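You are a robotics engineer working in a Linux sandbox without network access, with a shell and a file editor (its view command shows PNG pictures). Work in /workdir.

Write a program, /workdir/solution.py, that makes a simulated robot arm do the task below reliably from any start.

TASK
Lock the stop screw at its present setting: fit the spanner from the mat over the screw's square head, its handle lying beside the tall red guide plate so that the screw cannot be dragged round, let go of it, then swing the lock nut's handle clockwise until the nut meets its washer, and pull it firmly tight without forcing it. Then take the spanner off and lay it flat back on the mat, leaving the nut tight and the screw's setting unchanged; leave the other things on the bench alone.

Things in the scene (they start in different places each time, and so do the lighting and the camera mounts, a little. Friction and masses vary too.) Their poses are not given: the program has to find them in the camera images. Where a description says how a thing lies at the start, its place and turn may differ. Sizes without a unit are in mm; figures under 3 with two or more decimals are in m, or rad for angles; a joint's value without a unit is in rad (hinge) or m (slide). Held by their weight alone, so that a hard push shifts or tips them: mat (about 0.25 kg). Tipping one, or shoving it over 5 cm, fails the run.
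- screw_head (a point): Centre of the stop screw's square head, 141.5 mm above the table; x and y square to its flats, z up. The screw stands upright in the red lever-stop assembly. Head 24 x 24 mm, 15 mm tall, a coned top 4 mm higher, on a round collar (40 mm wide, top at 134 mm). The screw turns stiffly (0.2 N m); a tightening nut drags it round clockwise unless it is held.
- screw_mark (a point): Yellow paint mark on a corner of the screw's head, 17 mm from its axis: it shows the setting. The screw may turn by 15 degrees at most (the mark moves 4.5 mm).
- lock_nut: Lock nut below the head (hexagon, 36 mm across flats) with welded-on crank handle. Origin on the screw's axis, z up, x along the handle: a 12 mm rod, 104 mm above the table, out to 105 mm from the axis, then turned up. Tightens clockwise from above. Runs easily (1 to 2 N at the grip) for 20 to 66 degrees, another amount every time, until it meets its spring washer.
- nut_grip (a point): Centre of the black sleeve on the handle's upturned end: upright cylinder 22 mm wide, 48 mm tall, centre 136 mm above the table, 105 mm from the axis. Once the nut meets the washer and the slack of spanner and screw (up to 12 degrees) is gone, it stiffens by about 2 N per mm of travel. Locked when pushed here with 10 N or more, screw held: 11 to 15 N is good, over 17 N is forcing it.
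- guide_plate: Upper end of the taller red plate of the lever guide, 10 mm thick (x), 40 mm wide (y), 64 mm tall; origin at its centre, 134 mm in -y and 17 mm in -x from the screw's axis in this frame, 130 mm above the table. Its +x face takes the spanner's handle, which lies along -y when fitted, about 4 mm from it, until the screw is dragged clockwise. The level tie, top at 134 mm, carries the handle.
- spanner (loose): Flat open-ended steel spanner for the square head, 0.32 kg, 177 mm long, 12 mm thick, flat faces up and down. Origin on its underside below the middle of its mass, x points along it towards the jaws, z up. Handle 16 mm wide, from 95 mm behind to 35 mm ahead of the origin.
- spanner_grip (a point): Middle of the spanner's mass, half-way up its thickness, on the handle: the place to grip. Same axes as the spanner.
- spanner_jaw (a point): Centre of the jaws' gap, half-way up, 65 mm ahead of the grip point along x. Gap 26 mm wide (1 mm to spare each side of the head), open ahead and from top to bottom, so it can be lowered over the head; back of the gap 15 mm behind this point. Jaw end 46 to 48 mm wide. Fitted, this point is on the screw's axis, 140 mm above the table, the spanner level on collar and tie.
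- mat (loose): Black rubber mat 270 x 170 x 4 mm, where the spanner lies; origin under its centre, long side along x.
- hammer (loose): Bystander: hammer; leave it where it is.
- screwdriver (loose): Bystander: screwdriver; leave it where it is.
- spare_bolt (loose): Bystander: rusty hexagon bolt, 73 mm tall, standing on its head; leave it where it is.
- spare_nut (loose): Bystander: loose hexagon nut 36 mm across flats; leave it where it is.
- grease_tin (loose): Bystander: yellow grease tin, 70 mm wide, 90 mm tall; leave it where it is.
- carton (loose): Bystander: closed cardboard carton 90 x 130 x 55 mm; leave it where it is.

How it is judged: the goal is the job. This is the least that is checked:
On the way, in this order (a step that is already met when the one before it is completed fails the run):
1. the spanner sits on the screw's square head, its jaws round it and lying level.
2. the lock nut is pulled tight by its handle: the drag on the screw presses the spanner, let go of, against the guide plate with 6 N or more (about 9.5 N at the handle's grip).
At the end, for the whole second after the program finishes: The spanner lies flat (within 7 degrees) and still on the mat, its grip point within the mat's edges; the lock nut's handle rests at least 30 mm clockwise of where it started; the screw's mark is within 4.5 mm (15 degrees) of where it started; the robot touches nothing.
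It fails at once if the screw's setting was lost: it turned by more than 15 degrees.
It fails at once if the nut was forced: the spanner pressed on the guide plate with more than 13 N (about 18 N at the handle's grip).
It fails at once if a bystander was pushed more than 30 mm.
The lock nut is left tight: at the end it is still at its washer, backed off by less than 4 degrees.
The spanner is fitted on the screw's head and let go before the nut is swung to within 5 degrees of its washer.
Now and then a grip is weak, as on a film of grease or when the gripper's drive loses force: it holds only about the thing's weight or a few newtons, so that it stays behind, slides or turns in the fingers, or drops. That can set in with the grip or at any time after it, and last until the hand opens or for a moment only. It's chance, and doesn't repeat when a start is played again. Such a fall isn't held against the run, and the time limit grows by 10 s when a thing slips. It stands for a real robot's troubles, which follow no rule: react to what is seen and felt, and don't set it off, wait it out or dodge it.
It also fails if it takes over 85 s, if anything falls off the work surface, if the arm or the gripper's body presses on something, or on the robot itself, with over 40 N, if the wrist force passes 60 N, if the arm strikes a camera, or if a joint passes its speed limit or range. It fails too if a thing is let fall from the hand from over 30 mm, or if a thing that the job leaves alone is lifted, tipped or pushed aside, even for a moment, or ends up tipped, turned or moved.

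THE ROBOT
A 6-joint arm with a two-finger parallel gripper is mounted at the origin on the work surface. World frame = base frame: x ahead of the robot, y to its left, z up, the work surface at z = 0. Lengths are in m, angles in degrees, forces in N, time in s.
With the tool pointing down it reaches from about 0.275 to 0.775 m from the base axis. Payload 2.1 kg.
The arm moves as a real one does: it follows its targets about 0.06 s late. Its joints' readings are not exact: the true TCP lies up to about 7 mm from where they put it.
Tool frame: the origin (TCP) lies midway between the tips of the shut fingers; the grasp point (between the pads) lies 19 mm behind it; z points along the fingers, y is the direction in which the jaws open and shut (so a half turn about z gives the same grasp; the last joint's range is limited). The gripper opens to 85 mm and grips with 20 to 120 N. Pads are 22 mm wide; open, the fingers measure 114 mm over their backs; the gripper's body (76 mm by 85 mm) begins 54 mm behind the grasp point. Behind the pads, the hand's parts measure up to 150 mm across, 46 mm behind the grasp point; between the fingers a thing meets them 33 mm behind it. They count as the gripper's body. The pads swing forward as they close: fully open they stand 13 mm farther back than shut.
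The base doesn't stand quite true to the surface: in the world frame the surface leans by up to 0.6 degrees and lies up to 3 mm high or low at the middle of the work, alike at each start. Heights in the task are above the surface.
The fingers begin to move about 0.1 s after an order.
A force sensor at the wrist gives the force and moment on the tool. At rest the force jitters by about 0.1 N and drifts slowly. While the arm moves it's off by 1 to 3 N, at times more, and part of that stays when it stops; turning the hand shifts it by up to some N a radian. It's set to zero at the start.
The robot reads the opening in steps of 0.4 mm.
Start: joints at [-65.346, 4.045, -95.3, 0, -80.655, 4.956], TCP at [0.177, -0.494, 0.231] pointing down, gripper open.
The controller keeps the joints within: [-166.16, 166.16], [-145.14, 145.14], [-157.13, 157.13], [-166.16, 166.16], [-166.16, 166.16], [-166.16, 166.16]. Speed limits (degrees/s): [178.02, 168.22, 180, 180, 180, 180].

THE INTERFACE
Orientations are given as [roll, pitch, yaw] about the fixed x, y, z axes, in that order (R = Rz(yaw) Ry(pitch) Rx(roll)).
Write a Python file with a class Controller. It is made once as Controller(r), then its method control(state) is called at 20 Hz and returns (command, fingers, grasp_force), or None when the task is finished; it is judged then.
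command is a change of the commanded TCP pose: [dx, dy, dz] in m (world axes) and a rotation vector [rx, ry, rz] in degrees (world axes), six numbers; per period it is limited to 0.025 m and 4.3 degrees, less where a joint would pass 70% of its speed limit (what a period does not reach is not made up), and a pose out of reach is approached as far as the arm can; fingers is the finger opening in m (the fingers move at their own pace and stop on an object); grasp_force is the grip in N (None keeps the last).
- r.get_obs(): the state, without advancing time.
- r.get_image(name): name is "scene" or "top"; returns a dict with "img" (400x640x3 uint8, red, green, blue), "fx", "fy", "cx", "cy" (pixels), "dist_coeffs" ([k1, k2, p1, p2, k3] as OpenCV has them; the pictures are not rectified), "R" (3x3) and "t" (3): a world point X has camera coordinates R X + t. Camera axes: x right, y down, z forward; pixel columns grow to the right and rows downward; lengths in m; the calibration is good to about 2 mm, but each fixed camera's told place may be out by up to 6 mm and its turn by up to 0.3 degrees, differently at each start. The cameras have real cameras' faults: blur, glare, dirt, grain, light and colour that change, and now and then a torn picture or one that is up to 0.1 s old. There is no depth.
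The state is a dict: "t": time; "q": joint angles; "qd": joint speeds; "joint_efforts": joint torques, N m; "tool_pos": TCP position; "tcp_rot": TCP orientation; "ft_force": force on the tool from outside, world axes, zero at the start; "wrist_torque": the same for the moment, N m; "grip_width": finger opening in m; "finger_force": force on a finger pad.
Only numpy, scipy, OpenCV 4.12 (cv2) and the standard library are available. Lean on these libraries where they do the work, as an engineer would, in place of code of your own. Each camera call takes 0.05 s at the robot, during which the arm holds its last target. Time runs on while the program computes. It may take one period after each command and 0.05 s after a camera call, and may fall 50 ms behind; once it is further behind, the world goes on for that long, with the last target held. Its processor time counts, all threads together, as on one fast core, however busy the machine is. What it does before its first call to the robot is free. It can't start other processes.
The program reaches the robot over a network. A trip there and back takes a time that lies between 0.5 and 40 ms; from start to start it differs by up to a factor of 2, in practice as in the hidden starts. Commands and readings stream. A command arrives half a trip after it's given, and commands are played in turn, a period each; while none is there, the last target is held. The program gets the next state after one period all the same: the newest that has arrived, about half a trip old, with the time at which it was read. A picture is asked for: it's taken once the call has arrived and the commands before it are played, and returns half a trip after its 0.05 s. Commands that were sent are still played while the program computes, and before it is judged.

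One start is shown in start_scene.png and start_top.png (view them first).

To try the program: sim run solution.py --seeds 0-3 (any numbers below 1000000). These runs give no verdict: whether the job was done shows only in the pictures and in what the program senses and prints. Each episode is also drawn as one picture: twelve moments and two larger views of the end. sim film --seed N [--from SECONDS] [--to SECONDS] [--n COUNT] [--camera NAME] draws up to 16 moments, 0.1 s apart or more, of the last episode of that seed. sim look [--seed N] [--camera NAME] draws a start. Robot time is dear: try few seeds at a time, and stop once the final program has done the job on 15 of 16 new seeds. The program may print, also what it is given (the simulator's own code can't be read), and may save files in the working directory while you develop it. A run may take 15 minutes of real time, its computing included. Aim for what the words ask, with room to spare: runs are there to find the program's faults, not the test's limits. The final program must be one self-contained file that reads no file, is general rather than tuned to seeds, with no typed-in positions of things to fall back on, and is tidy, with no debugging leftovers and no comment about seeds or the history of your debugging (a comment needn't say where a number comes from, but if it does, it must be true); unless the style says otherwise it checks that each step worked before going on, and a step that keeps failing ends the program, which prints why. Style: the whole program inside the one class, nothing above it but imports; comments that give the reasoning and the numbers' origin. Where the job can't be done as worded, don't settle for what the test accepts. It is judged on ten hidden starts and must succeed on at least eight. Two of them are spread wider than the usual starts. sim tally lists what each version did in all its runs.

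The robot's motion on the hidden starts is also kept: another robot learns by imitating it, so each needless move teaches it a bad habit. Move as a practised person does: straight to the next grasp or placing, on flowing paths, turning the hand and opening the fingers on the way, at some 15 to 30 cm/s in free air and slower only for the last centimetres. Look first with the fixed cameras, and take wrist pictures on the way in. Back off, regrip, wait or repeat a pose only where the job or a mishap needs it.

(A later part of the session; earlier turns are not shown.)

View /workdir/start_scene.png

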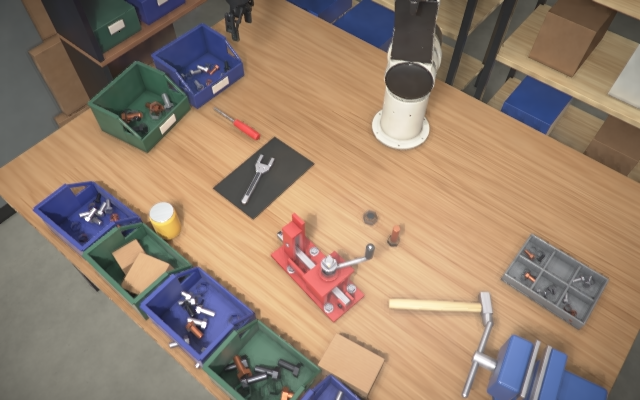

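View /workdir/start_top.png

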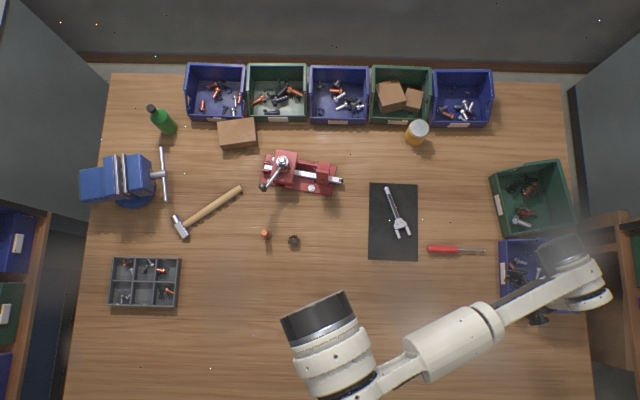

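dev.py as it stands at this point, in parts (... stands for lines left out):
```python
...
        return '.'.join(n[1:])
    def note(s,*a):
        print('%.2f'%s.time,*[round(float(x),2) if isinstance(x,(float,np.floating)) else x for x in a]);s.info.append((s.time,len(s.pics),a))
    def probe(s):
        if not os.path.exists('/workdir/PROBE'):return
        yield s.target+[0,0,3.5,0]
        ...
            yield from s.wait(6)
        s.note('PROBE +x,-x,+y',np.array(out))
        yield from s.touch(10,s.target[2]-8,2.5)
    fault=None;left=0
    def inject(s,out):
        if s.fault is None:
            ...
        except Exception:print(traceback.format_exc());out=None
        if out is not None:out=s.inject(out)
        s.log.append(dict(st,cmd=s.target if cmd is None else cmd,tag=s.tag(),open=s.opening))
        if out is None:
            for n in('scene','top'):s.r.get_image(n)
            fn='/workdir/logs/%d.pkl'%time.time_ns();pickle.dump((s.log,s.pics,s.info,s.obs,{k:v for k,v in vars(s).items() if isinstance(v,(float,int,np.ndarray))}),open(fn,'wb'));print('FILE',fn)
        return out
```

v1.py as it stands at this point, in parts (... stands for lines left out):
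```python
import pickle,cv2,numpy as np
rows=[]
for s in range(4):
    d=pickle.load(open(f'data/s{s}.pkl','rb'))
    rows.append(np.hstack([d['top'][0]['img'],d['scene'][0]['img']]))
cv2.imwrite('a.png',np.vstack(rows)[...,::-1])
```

```bash
cd /workdir; cp solution.py v2_solution.py; cat > solution.py <<'E'
import cv2
import numpy as np
from scipy.interpolate import BSpline
from scipy.optimize import differential_evolution
from scipy.spatial.transform import Rotation


class Controller:
    """Locks the stop screw: spanner on, nut tight, spanner back on the mat.

    The jaws have 1 mm to spare, while cameras and arm may each be 7 mm out. So all things are
    placed where the scene camera sees them, the hand and the held spanner are sighted in that
    same camera, where the errors cancel, and heights are found by touch.

    Lengths are in mm and angles in degrees. A pose is (x, y, z, yaw); a spanner that does not
    lie flat has its pitch as a fifth number. "Rig" is the red assembly, its frame that of the
    screw at table level. The steps are generators that yield one hand target per period; the
    hand always points straight down.
    """

    class Failed(Exception):
        """The job cannot go on."""

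    class Mishap(Exception):
        """A step went wrong; the spanner is looked for and the job taken up from there."""

    DT = 0.05
    SPEED, ACCEL = 280.0, 750.0  # mm/s and mm/s^2 in free air
    MM_PER_DEGREE = 3.4          # makes SPEED 82 degrees/s, just under the 4.3 allowed per period
    MAT_TOP, SEAT = 4.0, 134.0   # from the task: top of the mat, top of collar and tie
    JAW, CRANK = 65.0, 105.0     # from the task: grip point to jaws, screw's axis to the sleeve
    HOVER, CARRY = 174.0, 188.0  # heights that clear the guide plate (162) and the sleeve's cap (165)
    FIRM, LIGHT = 100.0, 20.0    # N; the firm grip keeps the spanner from turning in the fingertips
    AJAR = 44.0                  # opening with 11 mm to spare on each side of the sleeve
    PULL = 12.5                  # N at the sleeve, within the task's good range of 11 to 15
    MISHAPS = 10                 # one slip can count twice: as it starts and as the spanner drops
    AREA = np.array([200.0, -600.0, 840.0, 500.0])  # searched bench (x0, y0, x1, y1): the reach ahead

    def __init__(self, r):
        self.r = r
        self.steps = self.job()
        self.target = None
        self.change = np.zeros(4)
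        self.opening, self.grip = 85.0, self.FIRM
        self.holding = self.slipped = self.tight = False

    def control(self, state):
        self.sense(state)
        if self.target is None:
            self.target = self.tcp.copy()
        try:
            target = self.advance()
        except StopIteration:
            return None
        except self.Failed as why:
            print(f"Stopped: {why}.")
            return None
        self.change, self.target = target - self.target, np.array(target, float)
        return [*self.change[:3] / 1000, 0, 0, self.change[3]], self.opening / 1000, self.grip

    def sense(self, state):
        self.time = state["t"]
        self.joints = np.array(state["q"])
        # Pointing down, the yaw is joint 1 less joint 6; that tells which full turn it is on.
        yaw = self.joints[0] - self.joints[5]
        self.tcp = np.r_[np.array(state["tool_pos"]) * 1000, yaw + self.wrap(state["tcp_rot"][2] - yaw)]
        self.wrench = np.r_[state["ft_force"], state["wrist_torque"]]
        self.width = state["grip_width"] * 1000
        self.pad_force = state["finger_force"]

    def advance(self):
        """Runs the job for one period, watching the grip whatever step is under way."""
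        if self.holding:
            if self.width < 7:
                self.holding = False
                self.last_seen = self.tcp[:3] - self.offset
                return self.steps.throw(self.Mishap("the spanner has left the fingers"))
            # The pads splay as the handle slides towards their tips, so the opening reads less.
            if self.pad_force < 0.6 * self.grip or self.width < self.held_width - 1.5:
                self.slipped = True
        return next(self.steps)

    # ------------------------------------------------------------------ the job

    def job(self):
        """Chooses each step by where the spanner is (None: unknown) and whether the nut is tight."""
        spanner = self.survey()
        mishaps = 0
        while spanner is None or not (self.tight and self.on_mat(spanner)):
            try:
                if spanner is None:
                    yield from self.brake()
                    spanner = yield from (self.lay_down() if self.holding else self.search())
                elif np.array_equal(spanner, self.seated_pose()):
                    if not self.tight:
                        yield from self.tighten()
                    yield from self.take_off()
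                    spanner = yield from self.lay_down()
                else:
                    yield from self.pick(spanner)
                    # A spanner held askew is first laid flat on the mat and gripped afresh.
                    spanner = yield from (self.lay_down() if self.tight or self.slipped else self.fit_spanner())
            except self.Mishap as why:
                mishaps += 1
                if mishaps == self.MISHAPS:
                    raise self.Failed(f"too many mishaps, the last being that {why}")
                print(f"At {self.time:.1f} s: {why}.")
                spanner = None
        print("Done: the nut is tight and the spanner is back on the mat.")

    def pick(self, spanner):
        """Grips the handle from above: at the grip point, or behind it if the rig is in the way."""
        flat = len(spanner) == 4
        roomy = flat and self.clearance(spanner, 0, 55) > 30
        self.opening = 55.0 if roomy else 36.0
        self.behind = max(range(0, 85, 6), key=lambda d: min(self.clearance(spanner, d, self.opening), 0))
        spot = self.place([-self.behind, 0, 0], spanner)
        yaw = self.hand_yaw(spot, spanner[3], to_fit=not self.tight)
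        self.flip = yaw - spanner[3]

        above = np.r_[spot + self.offset + [0, 0, 44], yaw]
        if roomy and not self.near_rig(self.target, above):
            yield from self.move(np.r_[above[:2], np.clip(self.target[2] - 60, 110, 150), yaw], above, end=40)
        else:
            yield from self.hop(np.r_[above[:2], max(self.HOVER, above[2]), yaw], end=80)
            if (yield from self.touch(80, above[2], 6)):
                raise self.Mishap("the way down to the spanner is blocked")
        # The picture is taken on a slow stretch, where its being 0.1 s old makes only 4 mm.
        yield from self.move(self.target - [0, 0, 8, 0], start=40, end=40)
        self.sight_hand(self.look("scene", 1))
        low = np.r_[spot + self.offset + [0, 0, 7 if flat else 14], yaw]
        yield from self.move(np.r_[low[:2], (low[2] + self.target[2]) / 2, yaw], low, start=40, end=18)

        # The handle is only 12 mm thick, so the tips feel for the surface and close 1.5 mm above it.
        # Beside a spanner that is propped up they stop 4 mm below its underside.
        swing = self.swing(self.opening)
        touched = yield from self.touch(18, low[2] - (24 if flat else 18 + swing), 3)
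        tips = self.tcp[2] + swing
        if flat:
            if not touched or tips > spot[2] + 10.5:
                raise self.Mishap("the fingers did not reach the surface beside the spanner")
            self.offset[2] = tips - spot[2]
            self.opening, self.grip = 0.0, self.FIRM
        yield from self.move(np.r_[low[:2], tips + 1.5 * touched, yaw], start=30)
        if flat:
            self.rest = self.wrench
            yield from self.close()
        else:
            yield from self.close_gently()
        self.above = self.tcp[2] - self.offset[2] - spot[2]
        if not flat or self.behind:
            yield from self.ease_up()
            self.slipped = True

    def close(self):
        """Grips firmly. The 16 mm handle then reads about 13 mm, as the pads give."""
        for _ in range(3):
            self.opening, self.grip = 0.0, self.FIRM
            for _ in range(12):
                if self.pad_force > 0.8 * self.FIRM:
                    break
                yield self.target
            if not 10 < self.width < 17.5:
                raise self.Mishap(f"the fingers did not close on the handle ({self.width:.1f} mm)")
            if self.pad_force > 0.8 * self.FIRM:
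                self.holding, self.slipped, self.held_width = True, False, self.width
                return
            self.opening = 26.0  # the grip is weak: take it afresh
            yield from self.wait(5)
        raise self.Mishap("the grip stays weak")

    def close_gently(self, pull=0.0):
        """Closes on a spanner that cannot give way: lightly at first, the hand following it."""
        self.rest, self.grip = self.wrench, self.LIGHT
        while self.opening > 10:
            self.opening -= 6 if self.opening > 28 else 1.5
            yield self.target + self.give_way(pull * (self.pad_force > 0.5))
        for _ in range(12):
            step = self.give_way(pull * (self.pad_force > 0.5))
            if abs(step).max() < 0.12 and self.pad_force > 0.7 * self.LIGHT:
                break
            yield self.target + step
        yield from self.close()

    def ease_up(self, pull=0.0):
        """Lifts the spanner clear of the head (19 mm tall), slowly for as long as it drags."""
        bottom, speed = self.target[2], 0
        while True:
            drag, risen = self.rest[2] - self.wrench[2], self.target[2] - bottom
            free = drag < 6 and risen > 6  # its weight is 3 N
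            if free and risen > 26:
                return
            if drag > 40 or risen > 55:
                raise self.Mishap("the spanner is caught")
            if not free and risen > 23:
                self.slipped = True  # the jaws are still on the head, so it has turned in the fingers
            speed = min(speed + 20, 90) if free else 24
            yield self.target + self.give_way(pull * (not free)) + [0, 0, speed * self.DT, 0]

    def fit_spanner(self):
        """Carries the spanner over the screw, lines it up by sight and lowers it by feel."""
        across, along, _ = self.turn(self.rig[3]).T
        hover = self.place([0, -self.JAW, self.HOVER + self.above], self.rig) + self.offset
        # Half a degree extra widens the 4 mm between handle and guide plate to 5 mm.
        yaw = self.reachable(hover, self.rig[3] + 90.5 + self.flip)
        for target in self.carry(np.r_[hover, yaw]):
            if self.slipped:
                raise self.Mishap("the spanner has shifted in the fingers")
            yield target
        yield from self.wait(3)
        jaw = self.sight_held(self.look("scene", 3))
        # Felt both ways in trial fits, the middle of the jaws' play lay 0.8 mm nearer the plate
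        # than the picture puts it. The slow part starts 2 mm above the head's cone.
        seat = self.SEAT + self.offset[2] + self.above
        goal = np.r_[self.tcp[:2] + (self.rig[:3] - jaw - 0.8 * across)[:2], seat + 21, yaw]
        yield from self.move(goal + [0, 0, 10, 0], goal, end=16)

        side = 0
        for _ in range(6):
            if not (yield from self.touch(16, seat - 7, 2.5)):
                raise self.Mishap("the spanner met neither collar nor tie")
            if self.tcp[2] < seat + 7:  # a jaw caught on the head stops 15 mm higher
                break
            load = 0
            for _ in range(3):
                yield self.target
                load += (self.wrench - self.rest) / 3
            # The cone pushes the way to go. On the flat rim, the roll about the spanner (0.183 m
            # below the sensor, from measured moments) tells which jaw is caught.
            push = load[:3] @ across
            roll = load[3:] @ along + 0.183 * push
            side = np.sign(push) if abs(push) > 1.2 else side or -np.sign(roll)
            # Steps of 1.1 mm cannot skip the 2 mm of play; each also frees the back of the gap a little.
            yield self.target + [0, 0, 2, 0]
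            yield self.target + np.r_[1.1 * side * across - 0.4 * along, 0]
            yield from self.wait(2)
        else:
            raise self.Mishap("the jaws will not go over the head")
        # Seated, the hand is in line with the screw: the best measure of the offset there is.
        self.offset += across * ((self.tcp[:3] - self.offset - self.rig[:3]) @ across)
        yield from self.let_go(self.seated_pose())
        return self.seated_pose()

    def let_go(self, where):
        self.holding, self.opening, self.last_seen = False, self.AJAR, where[:3]
        yield from self.wait(3)  # the fingers start 0.1 s late

    def tighten(self):
        """Swings the handle with the sleeve between the open fingers, one pad pushing it.

        Pushed so, the sleeve is free to follow its own circle, and the pads measure the pull
        without the drift of several newtons that turning the hand gives the wrist sensor.
        """
        # With the tips at 142 mm the sleeve bears on the pads' lower half; higher up they tilt.
        axis = self.rig[:3] + self.offset + [0, 0, 142]
        start = self.crank
        lead = np.degrees((self.AJAR - 22) / 2 / self.CRANK)  # of the hand over the sleeve
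        yaw = self.hand_yaw(self.place([self.CRANK, 0, 0], [*axis, start]), start, swing=100)

        def at(swung):
            return np.r_[self.place([self.CRANK, 0, 0], [*axis, start - swung]), yaw - max(swung - lead, 0)]

        self.opening, self.grip = self.AJAR, self.FIRM
        yield from self.hop(at(0))
        if self.pad_force > 3:
            raise self.Mishap("a finger has come down on the nut's handle")
        if not (self.sight_seated(self.look("scene", 1)) or self.sight_seated(self.look("scene", 3))):
            raise self.Mishap("the spanner is not seen on the head")

        swung = step = pull = 0.0
        rest = self.wrench[:3]
        while pull < self.PULL:
            if swung > lead + 95:  # the task's 66 degrees of run and 12 of slack, and the give
                raise self.Failed("the nut does not come tight")
            # Briskly while it runs free, slower as the screw is dragged along (2 N more), then
            # closing in on the pull; that gain is stable up to the task's 2 N per mm.
            pace = 2.0 if pull < 2.6 else 1.1 if pull < 4 else 0.1 + 0.075 * (self.PULL - pull)
            step = min(step + 0.4, pace)
            swung += step
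            yield at(swung)
            # The pad force is the mean of both pads. The wrist sensor stands by, 3 N behind it.
            felt = (self.wrench[:3] - rest) @ self.turn(start - swung + lead)[:, 1]
            pull = max(2 * self.pad_force, felt - 3)
            if pull < 3 and felt < 4:
                rest = rest + 0.2 * (self.wrench[:3] - rest)
        yield from self.wait(4)
        if swung - lead < 20:
            raise self.Failed("the nut's handle is blocked before it can have reached the washer")
        # Under the pull, arm and finger have given about 3 degrees.
        self.tight, self.crank = True, start - swung + lead + 3
        yield from self.move(at(swung - lead - 3))

    def take_off(self):
        """Takes the spanner off the head, where the nut's drag has wedged it against the plate."""
        pose = self.seated_pose()
        yaw = self.hand_yaw(pose, pose[3])
        self.opening, self.above, self.behind, self.flip = self.AJAR, 1.5, 0, yaw - pose[3]
        yield from self.hop(np.r_[pose[:3] + self.offset + [0, 0, self.above], yaw])
        # The plate must never take 13 N, so the hand leans away from it: 4.5 N, which is about a
        # quarter of what would undo the wedging.
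        away = 4.5 * self.turn(self.rig[3])[:2, 0]
        yield from self.close_gently(away)
        yield from self.ease_up(away)

    def lay_down(self):
        """Lays the spanner along the middle of the mat, and looks where it lies."""
        yaw = self.hand_yaw(self.mat, self.mat[3])
        spot = self.place([-self.behind, 0, self.above], [*self.mat[:3], yaw - self.flip])
        low = np.r_[spot + self.offset, yaw]
        for target in self.carry(low + [0, 0, 5, 0], end=13):
            if self.slipped and target[2] < low[2] + 115 and np.linalg.norm(target[:2] - low[:2]) < 40:
                break
            yield target
        if self.slipped:
            yield from self.settle(low)
        elif not (yield from self.touch(13, low[2] - 8, 9)):
            raise self.Mishap("the spanner did not meet the mat")
        yield from self.let_go(self.mat)
        yield from self.move(np.r_[self.target[:2], low[2] + 125, self.target[3]])  # out of the camera's way
        spanner = self.find_below()
        if spanner is None:
            raise self.Mishap("the spanner is not seen where it was laid")
        return spanner

    def settle(self, low):
        """Lowers a spanner that may hang askew; in a lighter grip it turns flat as its end lands."""
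        yield from self.move(np.r_[low[:2], min(low[2] + 75, self.target[2]), low[3]],
                             start=np.linalg.norm(self.change[:3]) / self.DT, end=60)
        self.rest, self.grip = self.wrench, 35.0
        for _ in range(140):
            load, height = self.wrench[2] - self.rest[2], self.tcp[2] - low[2]
            if (load > 10 and height < 12) or height < -10:
                return
            speed = np.interp(height, [12, 25], [16, 60]) * np.clip((14 - load) / 10, -0.3, 1)
            yield self.target + self.give_way() * [3, 3, 0, 0] * (load > 2) - [0, 0, speed * self.DT, 0]
        raise self.Failed("the spanner cannot be set down")

    def search(self):
        """Finds a lost spanner: at a glance if that leaves no doubt, else with both cameras."""
        self.opening = max(self.AJAR, self.opening)
        yield from self.move(np.r_[self.target[:2], max(self.target[2], self.CARRY), self.target[3]])
        if np.linalg.norm(self.last_seen[:2] - self.seated_pose()[:2]) > 30:
            spanner = self.find_below()
            if spanner is not None:
                return spanner
        elif self.tight and self.sight_seated(self.look("scene", 3)):
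            return self.seated_pose()
        # Swung 55 degrees to the right, the arm hides the work from neither camera.
        aside = self.place([420, 0, 230], [0, 0, 0, -55])
        yield from self.move(np.r_[aside, self.hand_yaw(aside, self.target[3])])
        return self.find_fallen([self.look("scene", 3), self.align(self.look("top", 3))])

    def seated_pose(self):
        # Tightening turns the handle across its 4 mm to the plate's far edge, 154 mm out.
        yaw = self.rig[3] + 90 - (1.5 if self.tight else 0)
        return np.r_[self.place([-self.JAW, 0, self.SEAT], [*self.rig[:3], yaw]), yaw]

    def over_mat(self, points):
        return np.all(abs((points - self.mat[:3]) @ self.turn(self.mat[3]))[..., :2] < [135, 85])

    def on_mat(self, spanner):
        return len(spanner) == 4 and self.over_mat(self.place([[-90, 0, 0], [75, 0, 0]], spanner))

    # ------------------------------------------------------------------ motion

    @staticmethod
    def base_angle(place):
        """Joint 1 with the hand at this place; the 5 degrees are read off the start pose."""
        return np.degrees(np.arctan2(place[1], place[0])) + 5

    def reachable(self, place, yaw):
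        return self.base_angle(place) + self.wrap(yaw - self.base_angle(place))

    def hand_yaw(self, place, heading, swing=0, to_fit=False):
        """The yaw along a heading that takes least turning and keeps joint 6 (166 degrees) in
        range, also through a clockwise swing or at the fitting that is to follow."""

        def cost(yaw):
            joint = self.base_angle(place) - yaw
            joints, travel = [joint, joint + swing], abs(yaw - self.target[3])
            if to_fit:
                seat = self.seated_pose()
                fitted = self.reachable(seat, seat[3] + yaw - heading)
                joints.append(self.base_angle(seat) - fitted)
                travel += abs(fitted - yaw)
            return travel + 200 * max(np.abs(joints).max() - 160, 0)

        return min(heading + 180 * np.arange(-3, 4), key=cost)

    @staticmethod
    def swing(opening):
        """How far the tips stand back from their shut place: 57 mm links give the task's 13 mm."""
        return 57 - np.sqrt(57**2 - (opening / 2 - 5) ** 2)

    def rig_distance(self, points):
        """The least level distance from these hand places to the rig's tall parts."""
        crank = self.turn(self.crank - self.rig[3]) @ [self.CRANK, 0, 0]
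        tall = self.place([[0, -134, 0], [0, 0, 0], crank], self.rig) + self.offset
        return np.linalg.norm(np.atleast_2d(points)[:, None, :2] - tall[:, :2], axis=2).min()

    def near_rig(self, a, b):
        # The spanner reaches 100 mm from the hand, and the guide 30 mm from its middle.
        return self.rig_distance(np.linspace(a, b, 20)) < 130

    def hop(self, goal, end=0):
        """Up, over the rig's tall parts and down, in one arc."""
        top = max(self.CARRY + 10 + self.offset[2], goal[2] + 5)
        points = [np.r_[goal[:2], top, goal[3]], goal]
        if self.target[2] < top:
            points.insert(0, np.r_[self.target[:2], top, self.target[3]])
        yield from self.move(*points, end=end)

    def carry(self, goal, end=0):
        """An arc between bench and rig, as round as the room beside the rig allows."""
        way = np.linalg.norm(goal[:2] - self.target[:2])
        if self.near_rig(self.target, goal):
            top = self.CARRY + self.offset[2] + (35 if self.slipped else 0)  # one end may hang down
        else:
            top = max(self.target[2] + 5, min(20 + way, 120))  # the tin is 90 mm tall
        a, b = np.r_[self.target[:2], top, self.target[3]], np.r_[goal[:2], top, goal[3]]
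        low, high = (a, b) if self.target[2] < goal[2] else (b, a)
        # The spline reaches its top half-way to this middle point.
        share = np.clip(2 * (self.rig_distance(low) - 125) / (way + 1), 0.1, 0.9)
        yield from self.move(a, low + share * (high - low), b, goal,
                             start=max(self.change[2], 0) / self.DT, end=end)

    def move(self, *points, start=0.0, end=0.0):
        """Follows a spline that rounds the corners, between a starting and a final speed."""
        corners = np.array([self.target, *points])
        k = min(2, len(points))
        knots = np.r_[[0] * k, np.linspace(0, 1, len(corners) - k + 1), [1] * k]
        path = BSpline(knots, corners, k)(np.linspace(0, 1, 200))
        pieces = np.linalg.norm(np.diff(path, axis=0) * [1, 1, 1, self.MM_PER_DEGREE], axis=1)
        length = np.r_[0, np.cumsum(pieces)]
        done, speed, gain = 0.0, start, self.ACCEL * self.DT
        while done < length[-1] - 1e-6:
            # Braking at 80 % of ACCEL, allowing for the whole periods it comes in.
            braking = np.sqrt(end**2 + 1.6 * self.ACCEL * (length[-1] - done) + gain**2 / 4) - gain / 2
            speed = min(speed + gain, self.SPEED, max(braking, end, 10))
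            done += speed * self.DT
            yield np.array([np.interp(done, length, column) for column in path.T])

    def brake(self):
        while abs(self.change).max() > 1:
            yield self.target + 0.6 * self.change

    def touch(self, speed, bottom, limit):
        """Descends until the upward force has risen by the limit; False if it gets to the bottom."""
        self.rest = self.wrench
        while self.target[2] > bottom:
            yield self.target - [0, 0, speed * self.DT, 0]
            load = self.wrench[2] - self.rest[2]
            if load > limit:
                return True
            if load < 1:  # follow the sensor's drift
                self.rest = self.rest + 0.25 * (self.wrench - self.rest)
        return False

    def give_way(self, pull=0.0):
        """A level step and turn with the load, less a wanted pull. Sideways the hand measured about
        4 N/mm, so a step takes off a third of the force: stable with the two periods of lag."""
        load = self.wrench - self.rest
        return np.clip(np.r_[0.08 * (load[:2] + pull), 0, 0.6 * load[5]], -0.8, 0.8)

    def wait(self, periods):
        for _ in range(periods):
            yield self.target

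    def relief(self, points):
        """The rig's height under each point, from a map of 2 mm cells with a 4 mm margin."""
        heights = np.full((300, 300), -100, np.float32)
        solids = [solid for part in self.rig_parts(self.crank - self.rig[3]).values() for solid in part]
        for solid in sorted(solids, key=lambda s: s[1, 0, 2]):
            cv2.fillConvexPoly(heights, np.int32(solid[1, :, :2] / 2 + 150.5), solid[1, 0, 2])
        cells = np.clip(np.int32((points - self.rig[:3]) @ self.turn(self.rig[3]) / 2 + 150.5), 0, 299)
        return cv2.dilate(heights, np.ones((5, 5)))[cells[:, 1], cells[:, 0]]

    def clearance(self, spanner, behind, opening):
        """The least room between the rig and the underside of a hand that grips there."""
        half = opening / 2
        # Tips, fingers, links and body, after the task's sizes: (half x, from y, to y, height).
        levels = [(11, half - 2, half + 8, 2), (12, half, half + 24, 30), (20, 0, 75, 55), (39, 0, 43, 73)]
        underside = [[x, side * y, z] for dx, y0, y1, z in levels for x in np.linspace(-dx, dx, 9)
                     for y in np.linspace(y0, y1, 9) for side in (-1, 1)]
        hand = self.place(underside, [*self.place([-behind, 0, 0], spanner), spanner[3]])
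        return (hand[:, 2] - self.relief(hand)).min()

    # ------------------------------------------------------------------ finding things

    def survey(self):
        """Finds the rig, its handle, the mat and the spanner before the arm moves."""
        views = [self.look(name, 3) for name in ("scene", "top")]
        poses = self.rough_rig(views)
        crank = self.rough_crank(views, poses)
        scene, top = [self.fit(view, lambda x: self.rig_solids(np.r_[x[:2], 0, x[2]], x[3], view),
                               np.r_[pose[:2], pose[3], crank], [1, 1, 0.6, 0.6])
                      for view, pose in zip(views, poses)]
        if np.linalg.norm(top[:2] - scene[:2]) > 30 or abs(top[2] - scene[2]) > 2:
            top = scene  # more than their calibration explains; the slanting view shows more of the rig
        self.rig = np.r_[scene[:2], 0, (scene[2] + top[2]) / 2]
        self.crank = (scene[3] + top[3]) / 2
        # shift takes the scene camera's places to the top camera's, offset to the arm's readings.
        self.shift = np.r_[top[:2] - scene[:2], 0]
        self.offset = self.shift / 2
        self.align(views[1])
        score, spanner = self.find_flat(views)
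        if score < 0.45:  # in plain view it scores about 0.8
            raise self.Failed("the spanner is not to be seen")
        self.mat = self.find_mat(views, spanner)
        self.empty = [self.erase(view, self.spanner_solids(spanner)) for view in views]
        self.last_seen = spanner[:3]
        return spanner

    def rough_rig(self, views):
        """Tries the rig's red outline in every turn about the bench's largest red patch."""
        reds = [self.redness(view["img"]) for view in views]
        plan = sum(self.plan(view, red, 40, 10) for view, red in zip(views, reds))
        centre = self.plan_point(cv2.minMaxLoc(cv2.GaussianBlur(plan, (0, 0), 6))[3], 0, 10)
        shades = {"base": 1, "tall": 1, "lever": 0, "short": 1, "bridge": 1, "plate": 1, "collar": 0}
        parts = self.rig_parts(0)
        outline = np.array([parts[name][0][:, :: len(parts[name][0][0]) // 4][:, :4] for name in shades])
        best = 0, None
        for yaw in range(-180, 180, 6):
            pose = np.r_[self.place([0, 45, 0], [*centre, yaw]), yaw]  # the base's middle is at y = -45
            found = [self.seek(view, red, self.place(outline, pose), shades.values(), 20)
                     for view, red in zip(views, reds)]
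            score = np.mean([score for score, _ in found])
            if score > best[0]:
                best = score, [pose + np.r_[shift, 0] for _, shift in found]
        if best[0] < 0.4:  # in plain view it scores about 0.7
            raise self.Failed("the red assembly is not to be seen")
        return best[1]

    def rough_crank(self, views, poses):
        """The handle is the grey streak, out from the axis and up, across red paint and wood."""
        angles = np.arange(-180, 180, 2.0)
        points = [[r, 0, 104] for r in range(45, 101, 8)] + [[self.CRANK, 0, z] for z in range(116, 165, 6)]
        swept = np.array([self.place(points, [0, 0, 0, angle]) for angle in angles])
        score = 0
        for view, pose in zip(views, poses):
            img = cv2.GaussianBlur(view["img"], (0, 0), 1)
            warmth = np.clip(img[..., 0] - img[..., 2], 0, None)
            grey = cv2.morphologyEx(warmth, cv2.MORPH_BLACKHAT, np.ones((13, 13))) / (np.percentile(warmth, 70) + 1)
            score += self.sample(view, grey, swept + pose[:3]).clip(0, 1).mean(1)
        return angles[score.argmax()]

    def find_flat(self, views, near=None):
        """Matches the spanner's outline, in every turn, with the bench seen from above."""
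        step, half = 3, 36
        plans = [self.band(self.plan(view, self.steeliness(view["img"]), self.MAT_TOP + 12, step), 3)
                 for view in views]
        # Scaled by the local contrast, the shape counts and not the brightness.
        plans = [plan / np.sqrt(cv2.GaussianBlur(plan * plan, (0, 0), 4) + 4) for plan in plans]
        corner = np.zeros(2, int)
        if near is not None:
            corner = np.int32((near[:2] - self.AREA[:2]) / step) - 60
            plans = [self.crop(plan, corner, (120, 120)) for plan in plans]
        solids = self.spanner_solids([0, 0, 0, 0])
        best = 0, np.zeros(4)
        for yaw in range(-180, 180, 5):
            stencil, turn = np.zeros((2 * half + 1,) * 2, np.uint8), self.turn(yaw)[:2].T
            for solid in solids:
                cv2.fillConvexPoly(stencil, np.int32((solid[1] @ turn / step + half) * 16), 255, cv2.LINE_AA, 4)
            stencil = self.band(np.float32(stencil), 3)
            scores = [cv2.filter2D(plan, -1, stencil / abs(stencil).sum(), borderType=cv2.BORDER_CONSTANT)
                      for plan in plans]
            # The second camera may disagree by two cells.
            total = scores[0] + sum(cv2.dilate(score, np.ones((5, 5))) for score in scores[1:])
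            _, score, _, cell = cv2.minMaxLoc(total / len(views))
            if score > best[0]:
                best = score, np.r_[self.plan_point(corner + cell, self.MAT_TOP, step), yaw]
        fits = [self.fit(view, lambda x: self.spanner_solids([*x[:2], self.MAT_TOP, x[2]]),
                         best[1][[0, 1, 3]], [1, 1, 0.6]) for view in views]
        return best[0], np.r_[fits[0][:2], self.MAT_TOP, fits[-1][2]]

    def find_mat(self, views, spanner):
        """The dark rectangle with a lighter border round the spanner."""
        step, half, reach = 6, 30, 20
        plan = sum(self.plan(view, np.log(view["img"][..., 0] + 20), self.MAT_TOP, step) for view in views)
        plan = cv2.morphologyEx(plan, cv2.MORPH_OPEN, np.ones((9, 9)))  # wipes out the spanner
        cell = (spanner[:2] - self.AREA[:2]) / step
        patch = cv2.getRectSubPix(plan, (2 * (half + reach) + 1,) * 2, tuple(cell.tolist()))
        best = 0, None
        for yaw in range(-90, 90, 3):
            stencil = np.zeros((2 * half + 1,) * 2, np.float32)
            for border, shade in ((36, 1), (0, -0.45)):
                outline = cv2.boxPoints(((half, half), ((270 + border) / step, (170 + border) / step), yaw))
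                cv2.fillConvexPoly(stencil, np.int32(outline * 16), shade, shift=4)
            _, score, _, at = cv2.minMaxLoc(cv2.matchTemplate(patch, stencil, cv2.TM_CCOEFF_NORMED))
            if score > best[0]:
                best = score, np.r_[self.plan_point(cell + at - reach, self.MAT_TOP, step), yaw]
        if best[0] < 0.25:  # in plain view it scores about 0.6
            raise self.Failed("the mat is not to be seen")
        return best[1]

    def find_below(self):
        """The spanner, if it lies flat where it was let go. One camera cannot tell its height, but
        up on the rig it would seem to lie well away from there."""
        score, spanner = self.find_flat([self.look("scene", 3)], self.last_seen)
        if score > 0.55 and np.linalg.norm(spanner[:2] - self.last_seen[:2]) < 70:
            return self.on_bench(spanner)
        return None

    def on_bench(self, spanner):
        """The pose set down on mat or table, or None if part of it is over the rig."""
        corners = np.vstack([solid[1] for solid in self.spanner_solids(spanner)])
        if self.relief(np.vstack([corners, self.place([[-40, 0, 0]], spanner)])).max() > 0:
            return None
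        self.last_seen = spanner[:3]
        return np.r_[spanner[:2], self.MAT_TOP if self.over_mat(spanner[:3]) else 0, spanner[3]]

    def find_fallen(self, views):
        """Searches place, height, yaw and pitch for the spanner in what is new to both cameras."""
        news = [self.novelty(view, empty) for view, empty in zip(views, self.empty)]
        face = np.array([[x, y, 10] for x in range(-96, 82, 5) for y in range(-22, 23, 4)
                         if abs(y) < np.interp(x, [16, 37], [8, 23]) and (x < 50 or abs(y) > 13)], float)

        def misfit(poses):
            poses = np.atleast_2d(poses.T)
            turns = Rotation.from_euler("ZY", poses[:, 3:], degrees=True).as_matrix()
            points = face @ turns.transpose(0, 2, 1) + poses[:, None, :3]
            scores = []
            for view, new in zip(views, news):
                # Seen edge-on it would fit into any streak, so the area that it shows counts too.
                ray = view["eye"] - poses[:, :3]
                area = abs(np.sum(turns[:, :, 2] * ray, 1)) / np.linalg.norm(ray, axis=1)
                scores.append(self.sample(view, new, points).mean(1) * np.sqrt(area))
            return -(np.mean(scores, 0) + np.min(scores, 0)) / 2

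        x, y, _ = self.last_seen
        box = [(x - 190, x + 190), (y - 190, y + 190), (-6, 165)]
        best = min((differential_evolution(misfit, box + [(yaw - 45, yaw + 45), (-60, 60)], popsize=18,
                                           maxiter=90, tol=0.003, recombination=0.9, polish=False,
                                           vectorized=True, updating="deferred")
                    for yaw in range(0, 360, 45)), key=lambda run: run.fun)
        if best.fun > -0.14:  # in plain view it scores about -0.4, half hidden about -0.3
            raise self.Mishap("the spanner is not to be seen")
        pose = best.x
        self.last_seen = pose[:3]
        jaw = self.place([self.JAW, 0, 0], pose) - self.rig[:3]
        if (np.linalg.norm(jaw[:2]) < 6 and abs(jaw[2] - self.SEAT) < 8 and abs(pose[4]) < 5
                and abs(self.wrap(pose[3] - self.rig[3] - 90)) < 7):
            return self.seated_pose()
        flat = self.on_bench(pose) if pose[2] < 10 and abs(pose[4]) < 5 else None
        return pose if flat is None else flat

    def sight_hand(self, view):
        """Updates the offset between the scene camera's places and the arm's readings."""
        self.sense(self.r.get_obs())
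        solids = self.hand_solids(self.tcp[:3] - self.offset)
        score, shift = self.seek(view, np.sqrt(view["img"].sum(2)), solids, [-1, -1, 0.2, 0.2, -1], 11)
        if score > 0.15:  # in plain view it scores about 0.35
            self.offset[:2] -= self.fit(view, lambda x: [solid + [*x, 0] for solid in solids],
                                        shift[:2], [1, 1], self.empty[0], 3)

    def sight_jaws(self, view, pose, reach):
        """How well the spanner's jaw end is seen near a pose, and how far from it, at that height."""
        solids = self.spanner_solids(pose)[1:]
        feature = self.steeliness(view["img"]) - 0.5 * self.steeliness(self.empty[0])
        score, shift = self.seek(view, feature, solids, [1, 1, 1], reach)
        x = self.fit(view, lambda x: [solid + [*x, 0] for solid in solids], shift[:2], [1, 1], self.empty[0])
        return score, np.r_[x, 0]

    def sight_held(self, view):
        """The centre of the held spanner's jaws. If they seem off the hand's line, they droop."""
        self.sight_hand(view)
        pose = np.r_[self.tcp[:3] - self.offset - [0, 0, self.above], self.tcp[3] - self.flip]
        score, shift = self.sight_jaws(view, pose, 10)
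        ahead, aside, _ = shift @ self.turn(pose[3])
        if score < 0.45 or abs(aside) > 7 or not -12 < ahead < 20 or self.slipped:
            self.slipped = True
            raise self.Mishap("the spanner does not sit squarely in the fingers")
        return self.place([self.JAW, 0, 0], pose) + shift

    def sight_seated(self, view):
        # Jaws that lie on top of the head seem about 8 mm farther from the camera.
        score, shift = self.sight_jaws(view, self.seated_pose(), 6)
        across, along, _ = shift @ self.turn(self.rig[3])
        return score > 0.4 and abs(across) < 3.8 and -6 < along < 4

    # ------------------------------------------------------------------ models
    # A solid is a convex prism: its bottom and top outlines, anticlockwise. Sizes that the task
    # does not give were fitted to the cameras' pictures. Solids are listed in painting order.

    @staticmethod
    def prism(outline, z0, z1):
        return np.array([[[x, y, z] for x, y in outline] for z in (z0, z1)], float)

    def box(self, x0, x1, y0, y1, z0, z1):
        return self.prism([(x0, y0), (x1, y0), (x1, y1), (x0, y1)], z0, z1)

    def drum(self, x, y, radius, z0, z1, sides=10):
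        angles = np.arange(sides) * 2 * np.pi / sides
        outer = radius * (1 + 2 / sides**2)  # the polygon straddles the circle
        return self.prism(np.c_[np.cos(angles), np.sin(angles)] * outer + [x, y], z0, z1)

    def rig_parts(self, crank):
        box, drum, turn = self.box, self.drum, self.turn(crank).T
        return {
            "base": [box(-56, 56, -172.2, 83.3, 0, 10.8)],
            "bolts": [drum(x, y, 12.4, 11, 16.7) for x in (-40.7, 40.7) for y in (-99, 47.4)],
            "-x leg": [box(-50, -34.5, -34, 34, 11, 81)],
            "tall": [box(-22, -12, -154, -114, 11, 126)],
            "lever": [box(-8.2, 8.2, -191, 73.7, 19, 33)],
            "short": [box(12, 20, -154, -114, 11, 126)],
            "rib": [box(14, 29.4, -112, -34, 11, 39.5)],
            "+x leg": [box(34.5, 50, -34, 34, 11, 81)],
            "bridge": [box(-53, 53, -37, 37, 81, 88.4)],
            "tie": [box(-22, 20, -154, -114, 126, 134)],
            "plate": [box(-22, -12, -154, -114, 134, 162)],
            "nut": [drum(0, 0, 18, 96, 114), box(18, 105, -4.6, 4.6, 103, 109) @ turn],
            "collar": [drum(0, 0, 20, 130, 134, 14), box(-12, 12, -12, 12, 134, 149)],
            "sleeve": [drum(self.CRANK, 0, 10.2, 113, 164.5) @ turn],
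        }

    def rig_solids(self, pose, crank, view):
        parts, turn = list(self.rig_parts(crank - pose[3]).values()), self.turn(pose[3])
        if (view["eye"] - pose[:3]) @ turn[:, 0] < 0:
            parts[2:8] = parts[7:1:-1]  # the row from leg to leg is painted towards the camera
        return [solid @ turn.T + pose[:3] for part in parts for solid in part]

    def spanner_solids(self, pose):
        """Handle, shoulder and jaws: their top faces only, as the sides mostly look dark."""
        shoulder = [(16, -9), (37, -23), (50, -23), (50, 23), (37, 23), (16, 9)]
        solids = [self.box(-100, 16, -8, 8, 11, 12), self.prism(shoulder, 11, 12),
                  self.box(50, 82, -24, -12.5, 11, 12), self.box(50, 82, 12.5, 24, 11, 12)]
        return [self.place(solid, pose) for solid in solids]

    def hand_solids(self, tip):
        """Gripper body, sensor and wrist, then the wrist's motor and its dark cap, on the arm's left."""
        upright = [self.drum(0, 0, *size, 14) for size in ((37.4, 119, 174), (26, 174, 196), (25.4, 196, 253))]
        sideways = self.turn(self.joints[0]) @ [[1, 0, 0], [0, 0, 1], [0, -1, 0]]
        motor = [self.drum(0, 0, 39, *span, 14) @ sideways.T + [0, 0, 329] for span in ((10, 96), (96, 129))]
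        return [solid + tip for solid in upright + motor]

    # ------------------------------------------------------------------ pictures

    def look(self, name, count):
        """A rectified view from one picture, or from three: their median drops a torn or old one."""
        shots = [self.r.get_image(name) for _ in range(count)]
        shot = shots[0]
        img = shot["img"]
        if count == 3:
            a, b = shots[1]["img"], shots[2]["img"]
            img = np.clip(img, np.minimum(a, b), np.maximum(a, b))
        K = np.array([[shot["fx"], 0, shot["cx"]], [0, shot["fy"], shot["cy"]], [0, 0, 1]])
        R, t = np.array(shot["R"]), np.array(shot["t"]) * 1000
        if np.any(shot["dist_coeffs"]):
            img = cv2.undistort(img, K, np.array(shot["dist_coeffs"]))
        return {"img": np.float32(img), "P": K @ np.c_[R, t], "eye": -R.T @ t}

    def align(self, view):
        """Moves the top camera so that it agrees with the scene camera about the rig."""
        view["P"][:, 3] += view["P"][:, :3] @ self.shift
        view["eye"] -= self.shift
        return view

    def erase(self, view, solids):
        mask = np.zeros(view["img"].shape[:2], np.uint8)
        for solid in solids:
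            cv2.fillConvexPoly(mask, np.int32(self.project(view, solid[1]) + 0.5), 1)
        mask = cv2.dilate(mask, np.ones((7, 7)))
        return np.float32(cv2.inpaint(np.uint8(view["img"]), mask, 3, cv2.INPAINT_TELEA))

    @staticmethod
    def redness(img):
        """Near zero for wood and grey, whose green lies half-way between their red and blue."""
        r, g, b = cv2.split(cv2.GaussianBlur(img, (0, 0), 1))
        return np.clip((r - 2 * g + b) / (r + g + b + 30), 0, 0.25) * (r > b) * (r > g)

    @staticmethod
    def steeliness(img):
        """High for bright grey; low for the mat, for wood and for red paint."""
        return img[..., 2] - 0.5 * img[..., 0]

    def novelty(self, view, empty):
        """Where the view has become steelier or less warm in colour, which shadows do not do."""

        def clues(img):
            img = cv2.GaussianBlur(img, (0, 0), 0.8)
            return self.steeliness(img), (img[..., 0] - img[..., 2]) / (img.sum(2) + 40)

        gain = np.median(empty[::8, ::8] / (view["img"][::8, ::8] + 1), (0, 1))
        (steel, warmth), (old_steel, old_warmth) = clues(view["img"] * gain), clues(empty)
        return self.band(np.clip((steel - old_steel) / 50 + (old_warmth - warmth) / 0.25, 0, 1), 8)

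    @staticmethod
    def band(img, width):
        """Takes out grain, and shadows and glare that are broader than the width."""
        img = cv2.GaussianBlur(img, (0, 0), 0.7)
        return img - cv2.GaussianBlur(img, (0, 0), width)

    @staticmethod
    def project(view, points):
        h = points @ view["P"][:, :3].T + view["P"][:, 3]
        return h[..., :2] / h[..., 2:]

    def sample(self, view, feature, points):
        return cv2.remap(feature, np.float32(self.project(view, points)), None, cv2.INTER_LINEAR)

    def plan(self, view, feature, z, step):
        """The feature on the level plane at height z, columns along x and rows along y."""
        x0, y0, x1, y1 = self.AREA
        H = view["P"] @ [[step, 0, x0], [0, step, y0], [0, 0, z], [0, 0, 1]]
        return cv2.warpPerspective(feature, H, (int((x1 - x0) / step), int((y1 - y0) / step)),
                                   flags=cv2.INTER_LINEAR | cv2.WARP_INVERSE_MAP, borderMode=cv2.BORDER_REPLICATE)

    def plan_point(self, cell, z, step):
        return np.r_[self.AREA[:2] + step * np.array(cell), z]

    def window(self, view, solids, margin):
        pixels = self.project(view, np.vstack([solid.reshape(-1, 3) for solid in solids]))
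        corner = np.int32(pixels.min(0) - margin)
        return corner, np.int32(pixels.max(0) + margin + 1) - corner

    @staticmethod
    def crop(img, corner, size):
        rows = np.clip(corner[1] + np.arange(size[1]), 0, img.shape[0] - 1)
        columns = np.clip(corner[0] + np.arange(size[0]), 0, img.shape[1] - 1)
        return img[np.ix_(rows, columns)]

    def seek(self, view, feature, solids, shades, reach):
        """Slides the shaded solids over a feature by up to reach pixels. Returns the best
        correlation and the level shift of the solids that it stands for."""
        corner, size = self.window(view, solids, 4)
        stencil = np.zeros(size[::-1], np.float32)
        for solid, shade in zip(solids, shades):
            pixels = self.project(view, solid.reshape(-1, 3)) - corner
            cv2.fillConvexPoly(stencil, cv2.convexHull(np.int32(pixels * 16)), shade, shift=4)
        patch = np.float32(self.crop(feature, corner - reach, size + 2 * reach))
        match = cv2.matchTemplate(self.band(patch, 6), self.band(stencil, 6), cv2.TM_CCOEFF_NORMED)
        _, score, _, at = cv2.minMaxLoc(match)
        middle = np.mean([solid.mean((0, 1)) for solid in solids], axis=0)
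        ray = np.linalg.solve(view["P"][:, :3], np.r_[self.project(view, middle) + at - reach, 1])
        return score, view["eye"] + ray * (middle[2] - view["eye"][2]) / ray[2] - middle

    def comparer(self, view, solids, empty):
        """Makes a function that paints solids like these and subtracts the view. Each face takes
        the mean colour it covers, so no colour or lighting has to be known. The background is
        filled in from round about, with the detail of the empty bench if that is given."""
        fine = 4  # painted four times finer than the picture, for smooth edges
        corner, size = self.window(view, solids, 7)
        faces, first = [], 0
        for solid in solids:
            n = solid.shape[1]
            normals = np.cross(np.roll(solid[0], -1, 0) - solid[0], solid[1] - solid[0])
            for i in np.flatnonzero(np.sum(normals * (view["eye"] - solid[0]), 1) > 0):
                faces.append(first + np.array([i, (i + 1) % n, n + (i + 1) % n, n + i]))
            faces.append(first + np.arange(n, 2 * n))
            first += 2 * n

        def paint(solids, colours, channels):
            pixels = self.project(view, np.vstack([solid.reshape(-1, 3) for solid in solids]))
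            pixels = np.int32(np.round(((pixels - corner + 0.5) * fine - 0.5) * 16))
            canvas = np.zeros((size[1] * fine, size[0] * fine, channels), np.uint8)
            for face, colour in zip(faces, colours):
                cv2.fillConvexPoly(canvas, pixels[face], colour, shift=4)
            return canvas

        img = self.crop(view["img"], corner, size)
        labels = paint(solids, range(1, len(faces) + 1), 1)[1::2, 1::2, 0]
        free = cv2.erode(np.float32(labels[::2, ::2] == 0), np.ones((3, 3))) + 1e-3
        old = 0 if empty is None else self.crop(empty, corner, size)
        ground = old + (cv2.GaussianBlur((img - old) * free[..., None], (0, 0), 2.5)
                        / cv2.GaussianBlur(free, (0, 0), 2.5)[..., None])
        count = np.maximum(np.bincount(labels.ravel(), minlength=len(faces) + 1), 1)
        means = [np.bincount(labels.ravel(), channel.ravel(), len(count)) / count
                 for channel in cv2.split(cv2.resize(img, None, fx=2, fy=2))]
        colours = [(*colour, 255) for colour in np.transpose(means)[1:].tolist()]
        mix = np.float32([[0.4, 0.7, 0.2], [0.4, -0.7, 0.2], [0.4, 0, -0.4]])  # light, red-green, yellow-blue

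        def difference(solids):
            drawn = cv2.resize(paint(solids, colours, 4), size.tolist(), interpolation=cv2.INTER_AREA)
            drawn = drawn[..., :3] + (1 - np.float32(drawn[..., 3:]) / 255) * ground
            return self.band(cv2.GaussianBlur(drawn, (0, 0), 0.6) - img, 3).reshape(-1, 3) @ mix

        return difference

    def fit(self, view, model, x, steps, empty=None, rounds=5):
        """Refines x until the solids model(x) match the view: Gauss-Newton, with colours and
        weights taken afresh each round. Large errors, such as highlights, count for less."""
        for _ in range(rounds):
            solids = model(x)
            difference = self.comparer(view, solids, empty)
            error = difference(solids)
            weight = (1 + np.sum(error**2, 1, keepdims=True) / 64) ** -0.25
            slopes = [(weight * (difference(model(x + d)) - difference(model(x - d)))).ravel() / 2
                      for d in np.diag(steps)]
            change = np.linalg.lstsq(np.transpose(slopes), -(weight * error).ravel(), rcond=None)[0]
            x = x + np.clip(1.2 * change, -3, 3) * steps  # long steps, as the colours lag behind
            if abs(change).max() < 0.1:
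                break
        return x

    # ------------------------------------------------------------------ geometry

    @staticmethod
    def wrap(angle):
        return (angle + 180) % 360 - 180

    @staticmethod
    def turn(yaw, pitch=0.0):
        return Rotation.from_euler("ZY", [yaw, pitch], degrees=True).as_matrix()

    def place(self, points, pose):
        return np.array(points, float) @ self.turn(*pose[3:]).T + pose[:3]
E
python3 - <<'E'
s=open('/workdir/solution.py').read()
s=s.replace("""        outline = np.array([parts[name][0][:, :: len(parts[name][0][0]) // 4][:, :4] for name in shades])
""","")
s=s.replace("""            found = [self.seek(view, red, self.place(outline, pose), shades.values(), 20)
                     for view, red in zip(views, reds)]
""","""            solids = [self.place(parts[name][0], pose) for name in shades]
            found = [self.seek(view, red, solids, shades.values(), 20) for view, red in zip(views, reds)]
""")
open('/workdir/solution.py','w').write(s)
s=open('/workdir/dev.py').read()
a=s.index("    def probe(s):");b=s.index("    fault=None")
s=s[:a]+'''    def survey(s):
        p=super().survey();s.note('rig',s.rig,s.crank,'shift',s.shift[:2],'spanner',p,'mat',s.mat);return p
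    def sight_hand(s,v):
        super().sight_hand(v);s.note('hand',s.offset.copy())
    def sight_jaws(s,v,p,r):
        sc,sh=super().sight_jaws(v,p,r);s.note('jaws',sc,(sh@s.turn(p[3]))[:2]);return sc,sh
    def sight_held(s,v):
        return super().sight_held(v)+s.turn(s.rig[3])[:,0]*s.BIAS
    BIAS=0
    def find_flat(s,v,near=None):
        r=super().find_flat(v,near)
        if near is not None:s.note('flat',*r)
        return r
    def find_fallen(s,v):
        p=super().find_fallen(v);s.note('fallen',p);return p
    def touch(s,*a):
        r=yield from super().touch(*a);s.note('touch',r,s.tcp[2]-s.offset[2]);return r
    def close(s):
        yield from super().close();s.note('grip',s.width,'behind',s.behind)
'''+s[b:]
s=s.replace("out is None:\n            for n in('scene','top'):s.r.get_image(n)","out is None:\n            s.final=[s.r.get_image('scene') for i in range(3)];s.note('peak pull',max(2*l['finger_force'] for l in s.log if l['tag'].startswith('tighten')) if s.tight else 0)")
open('/workdir/dev.py','w').write(s)
E
cat > t1.py <<'E'
from fv import *
for s in range(16):
    c=mk(pickle.load(open(f'data/s{s}.pkl','rb')));t=time.process_time();p=c.survey();print(s,c.rig,round(c.crank,1),p,c.mat,round(time.process_time()-t,2))
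for s in(6,7,9):
    for c,vs,p,t in cases(s,'old'):
        c.last_seen=p[:3]+[40,-30,0]
        for k in range(2):
            t0=time.process_time();print(s,p,c.find_fallen(vs),round(time.process_time()-t0,2))
E
OMP_NUM_THREADS=1 python3 t1.py
```

```text
0 [582.68 209.61   0.    13.2 ] 123.8 [ 561.48 -200.36    4.      4.7 ] [ 549.48 -188.36    4.      3.  ] 1.06
1 [496.5  191.78   0.    13.1 ] 154.1 [ 503.76 -229.66    4.    170.4 ] [ 527.76 -223.66    4.      0.  ] 0.92
2 [550.43  -2.     0.   -21.73] 120.7 [ 452.42 -299.66    4.    -37.2 ] [ 458.42 -293.66    4.     -6.  ] 1.03
3 [611.92  96.25   0.     0.09] 137.1 [ 516.6  -199.34    4.   -164.02] [ 516.6  -241.34    4.      3.  ] 1.1
4 [471.49 143.23   0.    -2.17] 134.0 [ 541.31 -179.03    4.     -1.41] [ 541.31 -209.03    4.     -3.  ] 1.08
5 [466.86 201.72   0.   -13.81] 113.6 [ 487.37 -252.24    4.    -17.58] [ 505.37 -288.24    4.     -6.  ] 1.13
6 [655.11 147.01   0.   -16.44] 126.3 [ 542.75 -276.17    4.   -139.6 ] [ 566.75 -276.17    4.     -3.  ] 1.09
7 [583.73 165.15   0.     7.65] 167.9 [ 489.65 -236.54    4.    -25.75] [ 495.65 -242.54    4.      0.  ] 1.04
8 [594.94 200.85   0.    24.72] 152.0 [ 525.93 -401.26    4.    140.93] [ 501.93 -401.26    4.      0.  ] 1.05
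9 [634.73 200.26   0.    17.33] 145.8 [ 601.22 -250.21    4.     -6.14] [ 601.22 -238.21    4.      0.  ] 0.95
10 [570.75  75.83   0.   -28.49] 104.5 [ 504.46 -286.55    4.    169.28] [ 522.46 -310.55    4.      3.  ] 1.03
11 [637.53  83.06   0.     3.76] 151.8 [ 497.57 -247.21    4.      1.77] [ 461.57 -265.21    4.     -3.  ] 1.02
12 [530.39 102.13   0.    40.41] 153.0 [ 492.7  -287.73    4.    172.8 ] [ 462.7  -269.73    4.      0.  ] 1.07
13 [540.79 231.36   0.    -8.27] 136.3 [ 516.35 -248.51    4.    168.93] [ 516.35 -242.51    4.      3.  ] 0.98
14 [538.79  56.88   0.    17.58] 149.9 [ 508.2  -404.07    4.    168.48] [ 478.2  -374.07    4.      3.  ] 1.01
15 [540.06 223.19   0.     6.15] 132.5 [ 493.6  -412.26    4.   -172.53] [ 499.6  -406.26    4.     -3.  ] 1.01

6 [699.52 -58.31  45.69 228.55  62.47] [612.67 -38.38   7.67 150.81  -2.55] 0.66
6 [699.52 -58.31  45.69 228.55  62.47] [613.18 -38.89   6.85 150.65  -2.38] 0.62
6 [612.93 -38.56  10.41 150.94  -3.23] [612.35 -38.28   8.32 150.76  -3.27] 0.64
6 [612.93 -38.56  10.41 150.94  -3.23] [612.54 -38.37   8.43 150.72  -2.77] 0.7

7 [509.31  42.73   6.74  86.82  -2.81] [509.53  43.33   4.32  86.86  -0.97] 0.51
7 [509.31  42.73   6.74  86.82  -2.81] [509.23  43.06   3.87  87.11  -0.42] 0.61
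7 [509.39  42.98   6.49  87.17  -1.84] [509.68  43.6    4.35  87.03  -0.87] 0.61
7 [509.39  42.98   6.49  87.17  -1.84] [509.3   43.63   4.03  87.14  -0.9 ] 0.64
7 [509.14  43.32   6.02  86.75  -1.85] [509.49  43.39   4.04  87.45  -0.01] 0.58
7 [509.14  43.32   6.02  86.75  -1.85] [509.4   43.35   4.42  87.17  -1.42] 0.58

9 [584.11  68.51   3.89 108.72  -1.13] [584.6   67.78   0.   108.97] 0.55
9 [584.11  68.51   3.89 108.72  -1.13] [584.5   68.18   0.   108.8 ] 0.54
9 [584.28  67.72   3.51 108.6   -1.31] [584.1   67.92   0.   108.51] 0.55
9 [584.28  67.72   3.51 108.6   -1.31] [584.01  68.25   0.   108.53] 0.59
9 [584.59  68.06   3.74 108.54  -1.23] [584.48  68.49   0.   108.77] 0.57
9 [584.59  68.06   3.74 108.54  -1.23] [584.65  68.01   0.   109.11] 0.57
9 [ 566.44 -235.53    5.87  278.05   64.99] [ 609.56 -231.46    4.    181.82] 0.6
9 [ 566.44 -235.53    5.87  278.05   64.99] [ 609.55 -231.48    4.    182.15] 0.61
```

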